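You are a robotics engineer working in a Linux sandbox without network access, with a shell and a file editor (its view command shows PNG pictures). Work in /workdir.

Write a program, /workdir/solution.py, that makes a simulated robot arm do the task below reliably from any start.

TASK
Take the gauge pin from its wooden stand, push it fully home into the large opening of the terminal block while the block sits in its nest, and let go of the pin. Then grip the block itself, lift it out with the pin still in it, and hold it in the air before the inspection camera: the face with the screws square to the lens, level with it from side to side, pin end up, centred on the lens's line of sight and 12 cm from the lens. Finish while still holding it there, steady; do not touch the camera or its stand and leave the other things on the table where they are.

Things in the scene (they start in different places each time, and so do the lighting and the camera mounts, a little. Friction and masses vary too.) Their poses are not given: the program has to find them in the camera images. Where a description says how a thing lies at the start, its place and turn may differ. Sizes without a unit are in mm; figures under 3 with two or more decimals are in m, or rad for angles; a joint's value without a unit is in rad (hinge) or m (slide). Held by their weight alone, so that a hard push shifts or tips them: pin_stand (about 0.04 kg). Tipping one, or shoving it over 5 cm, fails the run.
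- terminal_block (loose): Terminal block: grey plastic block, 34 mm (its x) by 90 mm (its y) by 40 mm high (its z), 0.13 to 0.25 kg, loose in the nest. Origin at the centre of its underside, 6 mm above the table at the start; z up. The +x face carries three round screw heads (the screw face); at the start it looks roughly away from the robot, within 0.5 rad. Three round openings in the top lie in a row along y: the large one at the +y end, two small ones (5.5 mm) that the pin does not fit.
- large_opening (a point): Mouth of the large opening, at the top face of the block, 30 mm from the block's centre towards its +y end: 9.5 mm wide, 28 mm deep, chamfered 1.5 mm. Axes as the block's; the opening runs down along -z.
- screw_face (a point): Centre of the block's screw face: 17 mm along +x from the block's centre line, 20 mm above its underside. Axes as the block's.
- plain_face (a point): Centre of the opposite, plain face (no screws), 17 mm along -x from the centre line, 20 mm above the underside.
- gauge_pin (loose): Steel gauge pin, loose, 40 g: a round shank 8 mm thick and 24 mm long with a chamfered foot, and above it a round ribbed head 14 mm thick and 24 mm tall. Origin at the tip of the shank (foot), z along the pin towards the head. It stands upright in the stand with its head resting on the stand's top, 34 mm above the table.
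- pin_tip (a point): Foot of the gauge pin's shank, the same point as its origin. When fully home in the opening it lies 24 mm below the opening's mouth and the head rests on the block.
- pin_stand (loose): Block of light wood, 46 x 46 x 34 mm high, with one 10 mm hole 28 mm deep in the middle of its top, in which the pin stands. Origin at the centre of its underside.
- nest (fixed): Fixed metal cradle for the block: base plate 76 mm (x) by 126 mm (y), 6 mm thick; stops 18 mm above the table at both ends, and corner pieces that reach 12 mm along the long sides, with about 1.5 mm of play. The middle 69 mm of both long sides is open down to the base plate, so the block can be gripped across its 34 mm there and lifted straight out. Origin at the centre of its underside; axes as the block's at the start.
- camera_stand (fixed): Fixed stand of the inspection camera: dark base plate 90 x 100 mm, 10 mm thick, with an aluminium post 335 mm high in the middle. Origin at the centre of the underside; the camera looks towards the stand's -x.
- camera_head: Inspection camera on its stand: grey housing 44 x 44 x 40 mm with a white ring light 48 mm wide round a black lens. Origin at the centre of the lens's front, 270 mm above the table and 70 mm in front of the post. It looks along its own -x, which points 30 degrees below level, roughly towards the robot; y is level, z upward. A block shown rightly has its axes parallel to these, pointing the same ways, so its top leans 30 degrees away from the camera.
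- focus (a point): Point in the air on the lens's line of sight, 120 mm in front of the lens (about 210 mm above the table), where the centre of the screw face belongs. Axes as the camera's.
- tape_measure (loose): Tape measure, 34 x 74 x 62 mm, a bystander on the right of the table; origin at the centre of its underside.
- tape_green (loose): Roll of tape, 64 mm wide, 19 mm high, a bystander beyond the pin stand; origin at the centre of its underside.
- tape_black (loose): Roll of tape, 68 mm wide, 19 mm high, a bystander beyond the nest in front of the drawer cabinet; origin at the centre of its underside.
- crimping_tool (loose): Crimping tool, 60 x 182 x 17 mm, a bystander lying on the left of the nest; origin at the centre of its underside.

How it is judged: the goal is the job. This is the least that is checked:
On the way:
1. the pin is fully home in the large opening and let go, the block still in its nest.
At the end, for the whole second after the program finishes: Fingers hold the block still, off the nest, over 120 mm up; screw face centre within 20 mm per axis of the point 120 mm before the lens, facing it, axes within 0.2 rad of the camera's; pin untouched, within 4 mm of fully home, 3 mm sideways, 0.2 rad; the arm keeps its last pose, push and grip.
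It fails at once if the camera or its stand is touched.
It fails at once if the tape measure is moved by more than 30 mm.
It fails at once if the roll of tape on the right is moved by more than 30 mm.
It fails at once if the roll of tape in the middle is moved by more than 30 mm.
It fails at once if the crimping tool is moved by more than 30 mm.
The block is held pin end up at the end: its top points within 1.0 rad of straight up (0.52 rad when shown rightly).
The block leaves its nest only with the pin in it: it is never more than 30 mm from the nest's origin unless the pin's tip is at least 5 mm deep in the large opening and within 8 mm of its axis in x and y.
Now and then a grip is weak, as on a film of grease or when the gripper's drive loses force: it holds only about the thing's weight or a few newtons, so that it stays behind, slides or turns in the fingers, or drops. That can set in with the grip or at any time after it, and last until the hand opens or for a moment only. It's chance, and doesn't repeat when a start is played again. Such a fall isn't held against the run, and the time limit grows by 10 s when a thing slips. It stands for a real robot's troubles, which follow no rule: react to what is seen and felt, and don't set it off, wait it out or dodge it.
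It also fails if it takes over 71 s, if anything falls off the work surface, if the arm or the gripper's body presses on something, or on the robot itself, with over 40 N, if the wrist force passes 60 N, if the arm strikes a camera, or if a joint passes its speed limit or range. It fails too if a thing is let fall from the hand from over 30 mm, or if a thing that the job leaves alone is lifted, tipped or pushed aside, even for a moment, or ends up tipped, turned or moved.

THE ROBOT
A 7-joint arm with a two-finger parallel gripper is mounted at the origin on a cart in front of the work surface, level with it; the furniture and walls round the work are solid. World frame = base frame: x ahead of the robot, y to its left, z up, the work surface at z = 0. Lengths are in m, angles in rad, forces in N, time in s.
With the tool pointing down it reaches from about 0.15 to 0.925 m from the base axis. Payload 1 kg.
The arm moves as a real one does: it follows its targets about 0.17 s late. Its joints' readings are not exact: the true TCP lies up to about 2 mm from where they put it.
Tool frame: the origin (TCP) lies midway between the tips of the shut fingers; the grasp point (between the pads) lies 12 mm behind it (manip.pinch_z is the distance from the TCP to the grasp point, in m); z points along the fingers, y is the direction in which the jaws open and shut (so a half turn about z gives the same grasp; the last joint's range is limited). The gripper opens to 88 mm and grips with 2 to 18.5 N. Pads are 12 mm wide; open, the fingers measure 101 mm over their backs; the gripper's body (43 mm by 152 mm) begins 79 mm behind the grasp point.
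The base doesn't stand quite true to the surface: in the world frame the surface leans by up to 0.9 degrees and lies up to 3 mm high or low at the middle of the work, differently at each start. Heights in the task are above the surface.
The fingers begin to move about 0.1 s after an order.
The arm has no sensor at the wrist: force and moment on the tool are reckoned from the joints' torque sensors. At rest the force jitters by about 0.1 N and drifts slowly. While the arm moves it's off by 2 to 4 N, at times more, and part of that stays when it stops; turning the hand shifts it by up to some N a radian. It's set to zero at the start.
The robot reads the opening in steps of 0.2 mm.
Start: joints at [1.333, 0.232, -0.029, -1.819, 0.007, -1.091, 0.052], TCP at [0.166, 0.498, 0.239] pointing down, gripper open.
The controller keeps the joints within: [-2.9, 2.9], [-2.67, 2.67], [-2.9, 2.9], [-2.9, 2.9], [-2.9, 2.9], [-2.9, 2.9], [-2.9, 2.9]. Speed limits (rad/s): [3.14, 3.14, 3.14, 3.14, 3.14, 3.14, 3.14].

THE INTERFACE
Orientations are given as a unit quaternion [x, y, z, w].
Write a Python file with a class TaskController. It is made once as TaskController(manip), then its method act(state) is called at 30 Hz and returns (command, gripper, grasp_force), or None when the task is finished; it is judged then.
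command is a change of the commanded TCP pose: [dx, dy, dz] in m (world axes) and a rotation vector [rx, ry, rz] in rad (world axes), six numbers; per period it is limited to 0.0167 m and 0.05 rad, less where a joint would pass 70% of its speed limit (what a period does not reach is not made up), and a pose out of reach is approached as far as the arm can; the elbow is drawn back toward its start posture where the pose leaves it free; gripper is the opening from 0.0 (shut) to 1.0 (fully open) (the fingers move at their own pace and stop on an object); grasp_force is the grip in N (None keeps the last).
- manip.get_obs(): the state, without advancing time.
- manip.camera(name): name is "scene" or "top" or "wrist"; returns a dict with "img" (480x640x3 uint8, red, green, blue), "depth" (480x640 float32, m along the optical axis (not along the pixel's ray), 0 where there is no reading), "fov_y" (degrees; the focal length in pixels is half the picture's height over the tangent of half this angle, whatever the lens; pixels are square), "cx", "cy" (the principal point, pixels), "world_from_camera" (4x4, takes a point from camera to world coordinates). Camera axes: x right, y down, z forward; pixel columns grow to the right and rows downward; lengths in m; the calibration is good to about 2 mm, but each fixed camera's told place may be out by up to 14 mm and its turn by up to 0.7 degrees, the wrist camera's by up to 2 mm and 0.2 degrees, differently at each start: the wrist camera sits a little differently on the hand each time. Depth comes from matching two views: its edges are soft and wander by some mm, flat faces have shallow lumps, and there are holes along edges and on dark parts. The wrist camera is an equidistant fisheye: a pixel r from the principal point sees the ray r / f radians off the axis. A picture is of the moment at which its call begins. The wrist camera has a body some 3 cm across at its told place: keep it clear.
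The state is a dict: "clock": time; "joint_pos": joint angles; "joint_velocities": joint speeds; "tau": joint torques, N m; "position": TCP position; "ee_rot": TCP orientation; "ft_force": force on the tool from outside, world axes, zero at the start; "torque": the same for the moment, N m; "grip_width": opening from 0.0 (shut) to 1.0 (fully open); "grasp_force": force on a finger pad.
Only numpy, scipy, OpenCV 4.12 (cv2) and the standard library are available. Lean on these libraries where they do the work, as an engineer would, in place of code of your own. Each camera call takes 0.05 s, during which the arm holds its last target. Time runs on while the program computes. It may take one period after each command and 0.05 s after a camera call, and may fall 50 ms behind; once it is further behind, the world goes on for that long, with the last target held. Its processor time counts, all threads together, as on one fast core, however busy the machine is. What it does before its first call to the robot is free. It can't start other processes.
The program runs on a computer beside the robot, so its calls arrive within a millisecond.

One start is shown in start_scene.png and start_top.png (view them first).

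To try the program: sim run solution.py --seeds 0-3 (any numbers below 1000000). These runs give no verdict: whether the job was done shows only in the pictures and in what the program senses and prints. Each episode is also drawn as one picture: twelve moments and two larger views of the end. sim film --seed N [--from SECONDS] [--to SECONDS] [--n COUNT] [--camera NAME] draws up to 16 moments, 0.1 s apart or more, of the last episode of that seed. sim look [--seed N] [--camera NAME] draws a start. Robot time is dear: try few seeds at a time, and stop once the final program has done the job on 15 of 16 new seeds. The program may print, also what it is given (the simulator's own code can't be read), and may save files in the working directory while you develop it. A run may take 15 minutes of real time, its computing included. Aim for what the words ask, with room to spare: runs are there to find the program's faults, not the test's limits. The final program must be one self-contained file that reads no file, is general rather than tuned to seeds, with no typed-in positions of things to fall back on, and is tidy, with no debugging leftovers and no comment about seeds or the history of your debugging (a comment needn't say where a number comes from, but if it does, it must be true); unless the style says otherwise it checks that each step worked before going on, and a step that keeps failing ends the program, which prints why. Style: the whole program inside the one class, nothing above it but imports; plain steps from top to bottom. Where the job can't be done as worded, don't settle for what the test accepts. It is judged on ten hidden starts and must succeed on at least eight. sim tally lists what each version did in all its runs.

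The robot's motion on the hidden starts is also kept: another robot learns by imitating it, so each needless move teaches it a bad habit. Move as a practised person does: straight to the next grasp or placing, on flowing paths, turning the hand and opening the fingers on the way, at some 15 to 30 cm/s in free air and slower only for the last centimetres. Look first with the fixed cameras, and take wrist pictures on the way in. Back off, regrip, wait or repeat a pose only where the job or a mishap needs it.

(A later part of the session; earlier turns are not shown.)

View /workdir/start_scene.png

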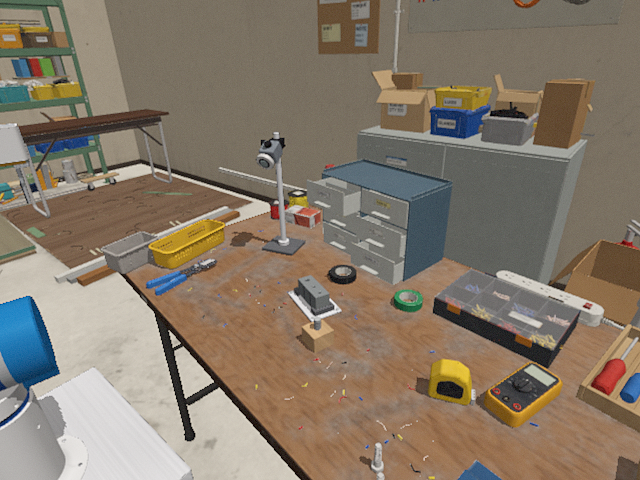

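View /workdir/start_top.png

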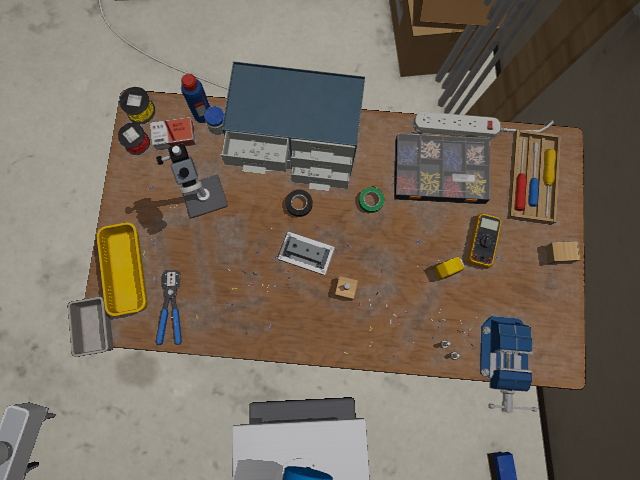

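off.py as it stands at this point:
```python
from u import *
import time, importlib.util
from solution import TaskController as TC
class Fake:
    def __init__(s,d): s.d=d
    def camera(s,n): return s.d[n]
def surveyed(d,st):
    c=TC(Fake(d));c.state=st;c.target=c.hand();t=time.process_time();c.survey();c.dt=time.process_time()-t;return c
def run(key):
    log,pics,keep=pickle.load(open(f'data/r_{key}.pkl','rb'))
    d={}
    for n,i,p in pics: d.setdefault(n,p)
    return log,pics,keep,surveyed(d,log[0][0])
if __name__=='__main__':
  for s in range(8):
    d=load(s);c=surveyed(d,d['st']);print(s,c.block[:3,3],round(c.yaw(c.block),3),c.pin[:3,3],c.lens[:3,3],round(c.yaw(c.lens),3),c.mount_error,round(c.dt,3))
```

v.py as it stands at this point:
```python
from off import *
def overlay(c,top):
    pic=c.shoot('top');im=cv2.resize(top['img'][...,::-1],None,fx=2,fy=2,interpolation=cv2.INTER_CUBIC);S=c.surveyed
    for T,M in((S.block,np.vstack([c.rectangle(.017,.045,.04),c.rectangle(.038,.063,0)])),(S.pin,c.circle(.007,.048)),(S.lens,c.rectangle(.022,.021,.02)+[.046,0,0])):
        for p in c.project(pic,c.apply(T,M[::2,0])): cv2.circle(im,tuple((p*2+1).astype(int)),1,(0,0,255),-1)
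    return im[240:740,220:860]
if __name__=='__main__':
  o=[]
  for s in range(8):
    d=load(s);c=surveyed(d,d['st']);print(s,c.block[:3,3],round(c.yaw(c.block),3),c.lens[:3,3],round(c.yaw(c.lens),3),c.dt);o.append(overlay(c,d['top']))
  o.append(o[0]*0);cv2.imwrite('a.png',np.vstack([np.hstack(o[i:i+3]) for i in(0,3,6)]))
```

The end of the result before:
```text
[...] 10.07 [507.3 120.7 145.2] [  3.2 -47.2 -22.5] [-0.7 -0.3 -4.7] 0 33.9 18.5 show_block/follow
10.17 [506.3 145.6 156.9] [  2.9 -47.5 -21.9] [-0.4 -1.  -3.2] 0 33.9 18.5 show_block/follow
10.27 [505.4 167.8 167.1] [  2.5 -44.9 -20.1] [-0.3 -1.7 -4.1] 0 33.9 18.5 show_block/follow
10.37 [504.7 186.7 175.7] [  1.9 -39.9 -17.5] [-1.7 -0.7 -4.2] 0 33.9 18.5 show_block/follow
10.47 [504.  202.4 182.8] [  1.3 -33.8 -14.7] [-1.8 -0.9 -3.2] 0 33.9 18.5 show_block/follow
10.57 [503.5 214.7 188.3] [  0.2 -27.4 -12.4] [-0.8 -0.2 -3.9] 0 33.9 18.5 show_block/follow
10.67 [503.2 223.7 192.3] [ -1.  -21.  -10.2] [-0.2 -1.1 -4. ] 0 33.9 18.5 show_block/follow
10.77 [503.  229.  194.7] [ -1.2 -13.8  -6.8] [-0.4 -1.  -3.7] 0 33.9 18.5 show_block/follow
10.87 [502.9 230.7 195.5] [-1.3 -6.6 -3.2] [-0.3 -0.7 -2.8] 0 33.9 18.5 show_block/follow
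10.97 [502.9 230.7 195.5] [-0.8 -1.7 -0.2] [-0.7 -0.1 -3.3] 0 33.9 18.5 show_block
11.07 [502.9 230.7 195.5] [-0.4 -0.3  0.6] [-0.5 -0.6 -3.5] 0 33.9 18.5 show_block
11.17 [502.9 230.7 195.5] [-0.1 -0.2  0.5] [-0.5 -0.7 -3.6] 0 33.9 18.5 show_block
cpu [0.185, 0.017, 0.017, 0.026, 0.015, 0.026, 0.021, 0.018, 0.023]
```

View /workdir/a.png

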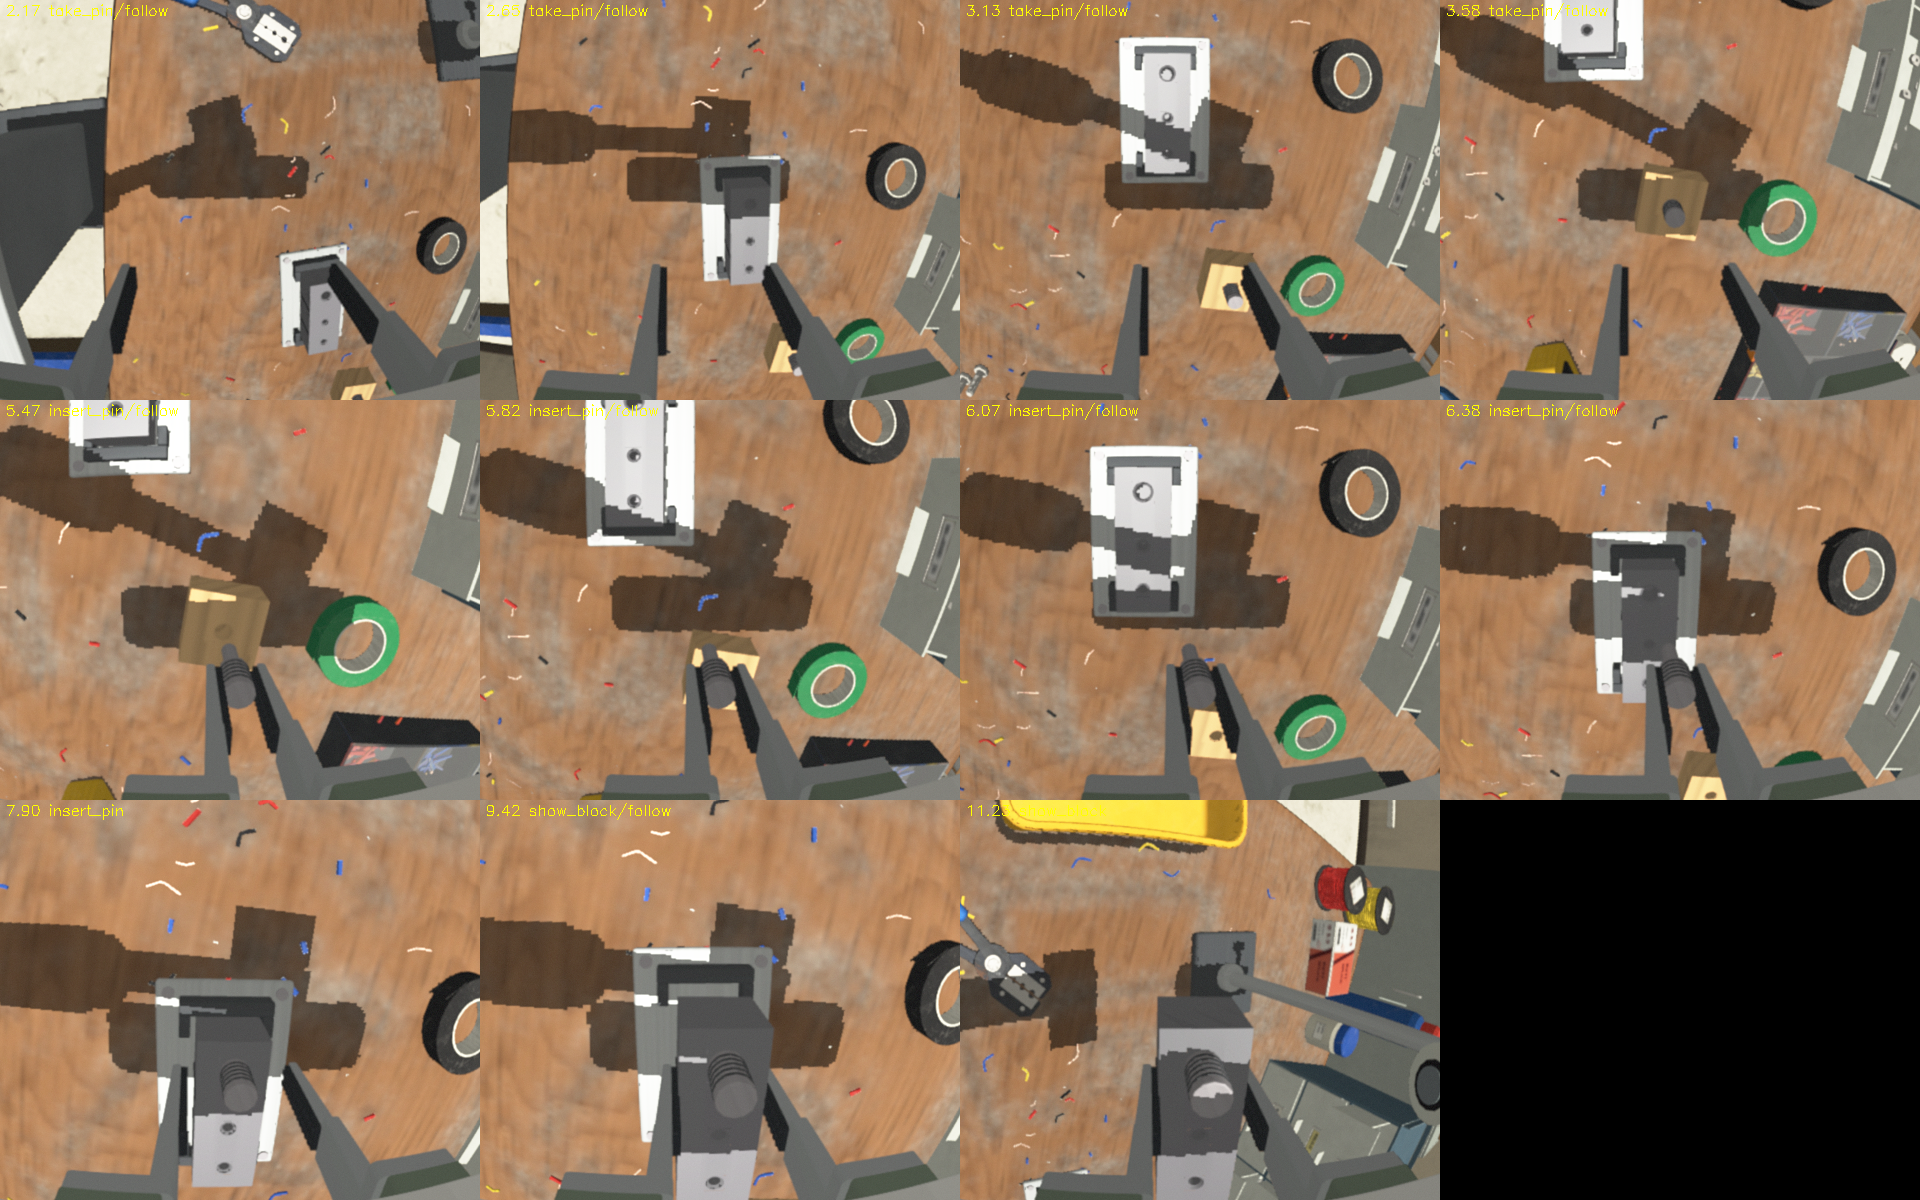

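```bash
cd /workdir; cat >> off.py <<'E'
def looks(c,pics,log):
    for n,i,p in pics[2:]:
        if n=='wrist':
            c.manip.d['wrist']=p;yield log[min(i,len(log)-1)][0]['clock'],log[i-1][3],c.look()
E
cat > v.py <<'E'
from off import *
rows=[];r2=[]
for key in(280852,284613):
    log,pics,keep,c=run(key);sets=[];cols=[(255,0,0),(0,0,255),(0,150,0),(0,0,0),(200,0,200)]
    for t,ph,p in looks(c,pics,log):
        a=c.see_standing_pin(p) if ph.startswith('take_pin') else 0;b=c.see_block(p) if 'show' not in ph else 0
        e=c.fit_edges(p,c.block,np.vstack([c.rectangle(.017,.045,.04),c.circle(.00625,.04)+[0,.03,0],c.circle(.004,.04),c.circle(.004,.04)-[0,.03,0]]),.002,.03)
        print(round(t,2),ph,c.pin[:3,3]*1e3 if a else '-',(c.apply(c.block,c.MOUTH)*1e3,round(c.yaw(c.block),3),c.apply(e,c.MOUTH)*1e3,round(c.yaw(e),3)) if b else '-')
        q=c.apply(np.linalg.inv(p.hand),p.points)
        if ph=='insert_pin/follow':
            g=ni.maximum_filter(np.nan_to_num(p.depth),3)-ni.minimum_filter(np.nan_to_num(p.depth,nan=9),3)
            sets.append((q[(abs(q[...,1])<.005)&(g<.006)],cols[len(sets)]));last=p
    print(keep['held'])
    L=c.apply(np.linalg.inv(keep['lens']),p.points).reshape(-1,3);L=L[np.linalg.norm(L,axis=1)<.05]
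    q=q[abs(q[...,1])<.013]
    rows.append(np.hstack([scat(sets,(0,2),(-.03,-.05),(.03,.05),6000),scat(sets,(1,2),(-.02,-.05),(.02,.05),6000),scat([(q,0)],(0,2),(-.07,-.05),(.05,.05),6000),scat([(L,0)],(0,2),(-.02,-.05),(.04,.05),6000)]))
    im=cv2.resize(p.image[180:420,400:640,::-1],None,fx=3,fy=3,interpolation=cv2.INTER_CUBIC)
    for r,x in((.024,.003),(.012,0)):
      for u in c.project(p,c.apply(keep['lens']@c.pose([x,0,0],[0,-np.pi/2,0]),c.circle(r,0)[:,0])): cv2.circle(im,tuple(((u-[400,180]+.5)*3).astype(int)),2,(0,0,255),-1)
    r2.append(im)
r2.append(cv2.resize(hmap(np.nan_to_num(last.depth),.13,.22,last.depth>0)[260:380,330:400],None,fx=6,fy=6,interpolation=0))
cv2.imwrite('a.png',cv2.erode(np.vstack(rows),np.ones((2,2))));cv2.imwrite('b.png',np.hstack(r2))
E
python3 v.py
```

View /workdir/a.png

View /workdir/b.png

```text
2.17 take_pin/follow - (array([508.4995, -17.9689,  45.109 ]), np.float64(0.08), array([509.0427, -18.9016,  45.1105]), np.float64(0.08))
2.65 take_pin/follow - (array([510.3138, -16.8341,  45.4557]), np.float64(0.072), array([509.9422, -18.2261,  45.4456]), np.float64(0.083))
3.13 take_pin/follow - (array([511.8106, -17.2531,  46.0545]), np.float64(0.076), array([511.7406, -17.1789,  46.0542]), np.float64(0.07))
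3.58 take_pin/follow [ 584.6737 -195.29     10.0891] -
5.47 insert_pin/follow - -
5.82 insert_pin/follow - (array([512.3906, -17.0944,  46.0679]), np.float64(0.065), array([512.386 , -17.0164,  46.0682]), np.float64(0.074))
6.07 insert_pin/follow - (array([512.155 , -17.6903,  45.8701]), np.float64(0.071), array([511.8707, -17.4298,  45.8686]), np.float64(0.071))
6.38 insert_pin/follow - (array([511.723 , -17.1924,  45.6995]), np.float64(0.084), array([511.3274, -17.6414,  45.6939]), np.float64(0.081))
7.9 insert_pin - (array([512.2216, -17.0013,  45.5351]), np.float64(0.063), array([511.7294, -17.8069,  45.5278]), np.float64(0.068))
9.42 show_block/follow - -
11.23 show_block - -
[[-0.0002  1.      0.0012 -0.0126]
 [ 1.      0.0002 -0.0001 -0.0003]
 [-0.0001  0.0012 -1.      0.0125]
 [ 0.      0.      0.      1.    ]]
1.73 take_pin/follow - (array([585.1922,  60.4839,  46.1715]), np.float64(-0.417), array([587.4637,  58.702 ,  46.1542]), np.float64(-0.424))
2.22 take_pin/follow - (array([586.3898,  61.7953,  46.224 ]), np.float64(-0.414), array([588.7232,  60.1355,  46.2053]), np.float64(-0.424))
2.7 take_pin/follow - (array([588.1976,  62.063 ,  46.7058]), np.float64(-0.426), array([589.5192,  61.0079,  46.6935]), np.float64(-0.422))
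3.15 take_pin/follow [ 494.0271 -107.3638    9.1427] (array([589.9087,  63.1423,  47.1658]), np.float64(-0.421), array([589.2216,  61.416 ,  47.1454]), np.float64(-0.41))
5.0 insert_pin/follow - -
5.45 insert_pin/follow - (array([588.868 ,  62.5735,  47.0658]), np.float64(-0.414), array([589.5414,  63.0638,  47.071 ]), np.float64(-0.414))
5.7 insert_pin/follow - (array([588.4995,  62.0758,  47.0682]), np.float64(-0.414), array([589.1827,  62.6493,  47.0739]), np.float64(-0.418))
5.98 insert_pin/follow - (array([588.2508,  62.7476,  47.1579]), np.float64(-0.405), array([588.1911,  62.9583,  47.16  ]), np.float64(-0.412))
7.53 insert_pin - (array([589.1491,  63.1685,  47.319 ]), np.float64(-0.423), array([588.9109,  62.2369,  47.3104]), np.float64(-0.42))
9.02 show_block/follow - -
10.77 show_block - -
[[-0.0001  1.      0.0016 -0.0126]
 [ 1.      0.0001 -0.     -0.    ]
 [-0.      0.0016 -1.      0.0129]
 [ 0.      0.      0.      1.    ]]
```

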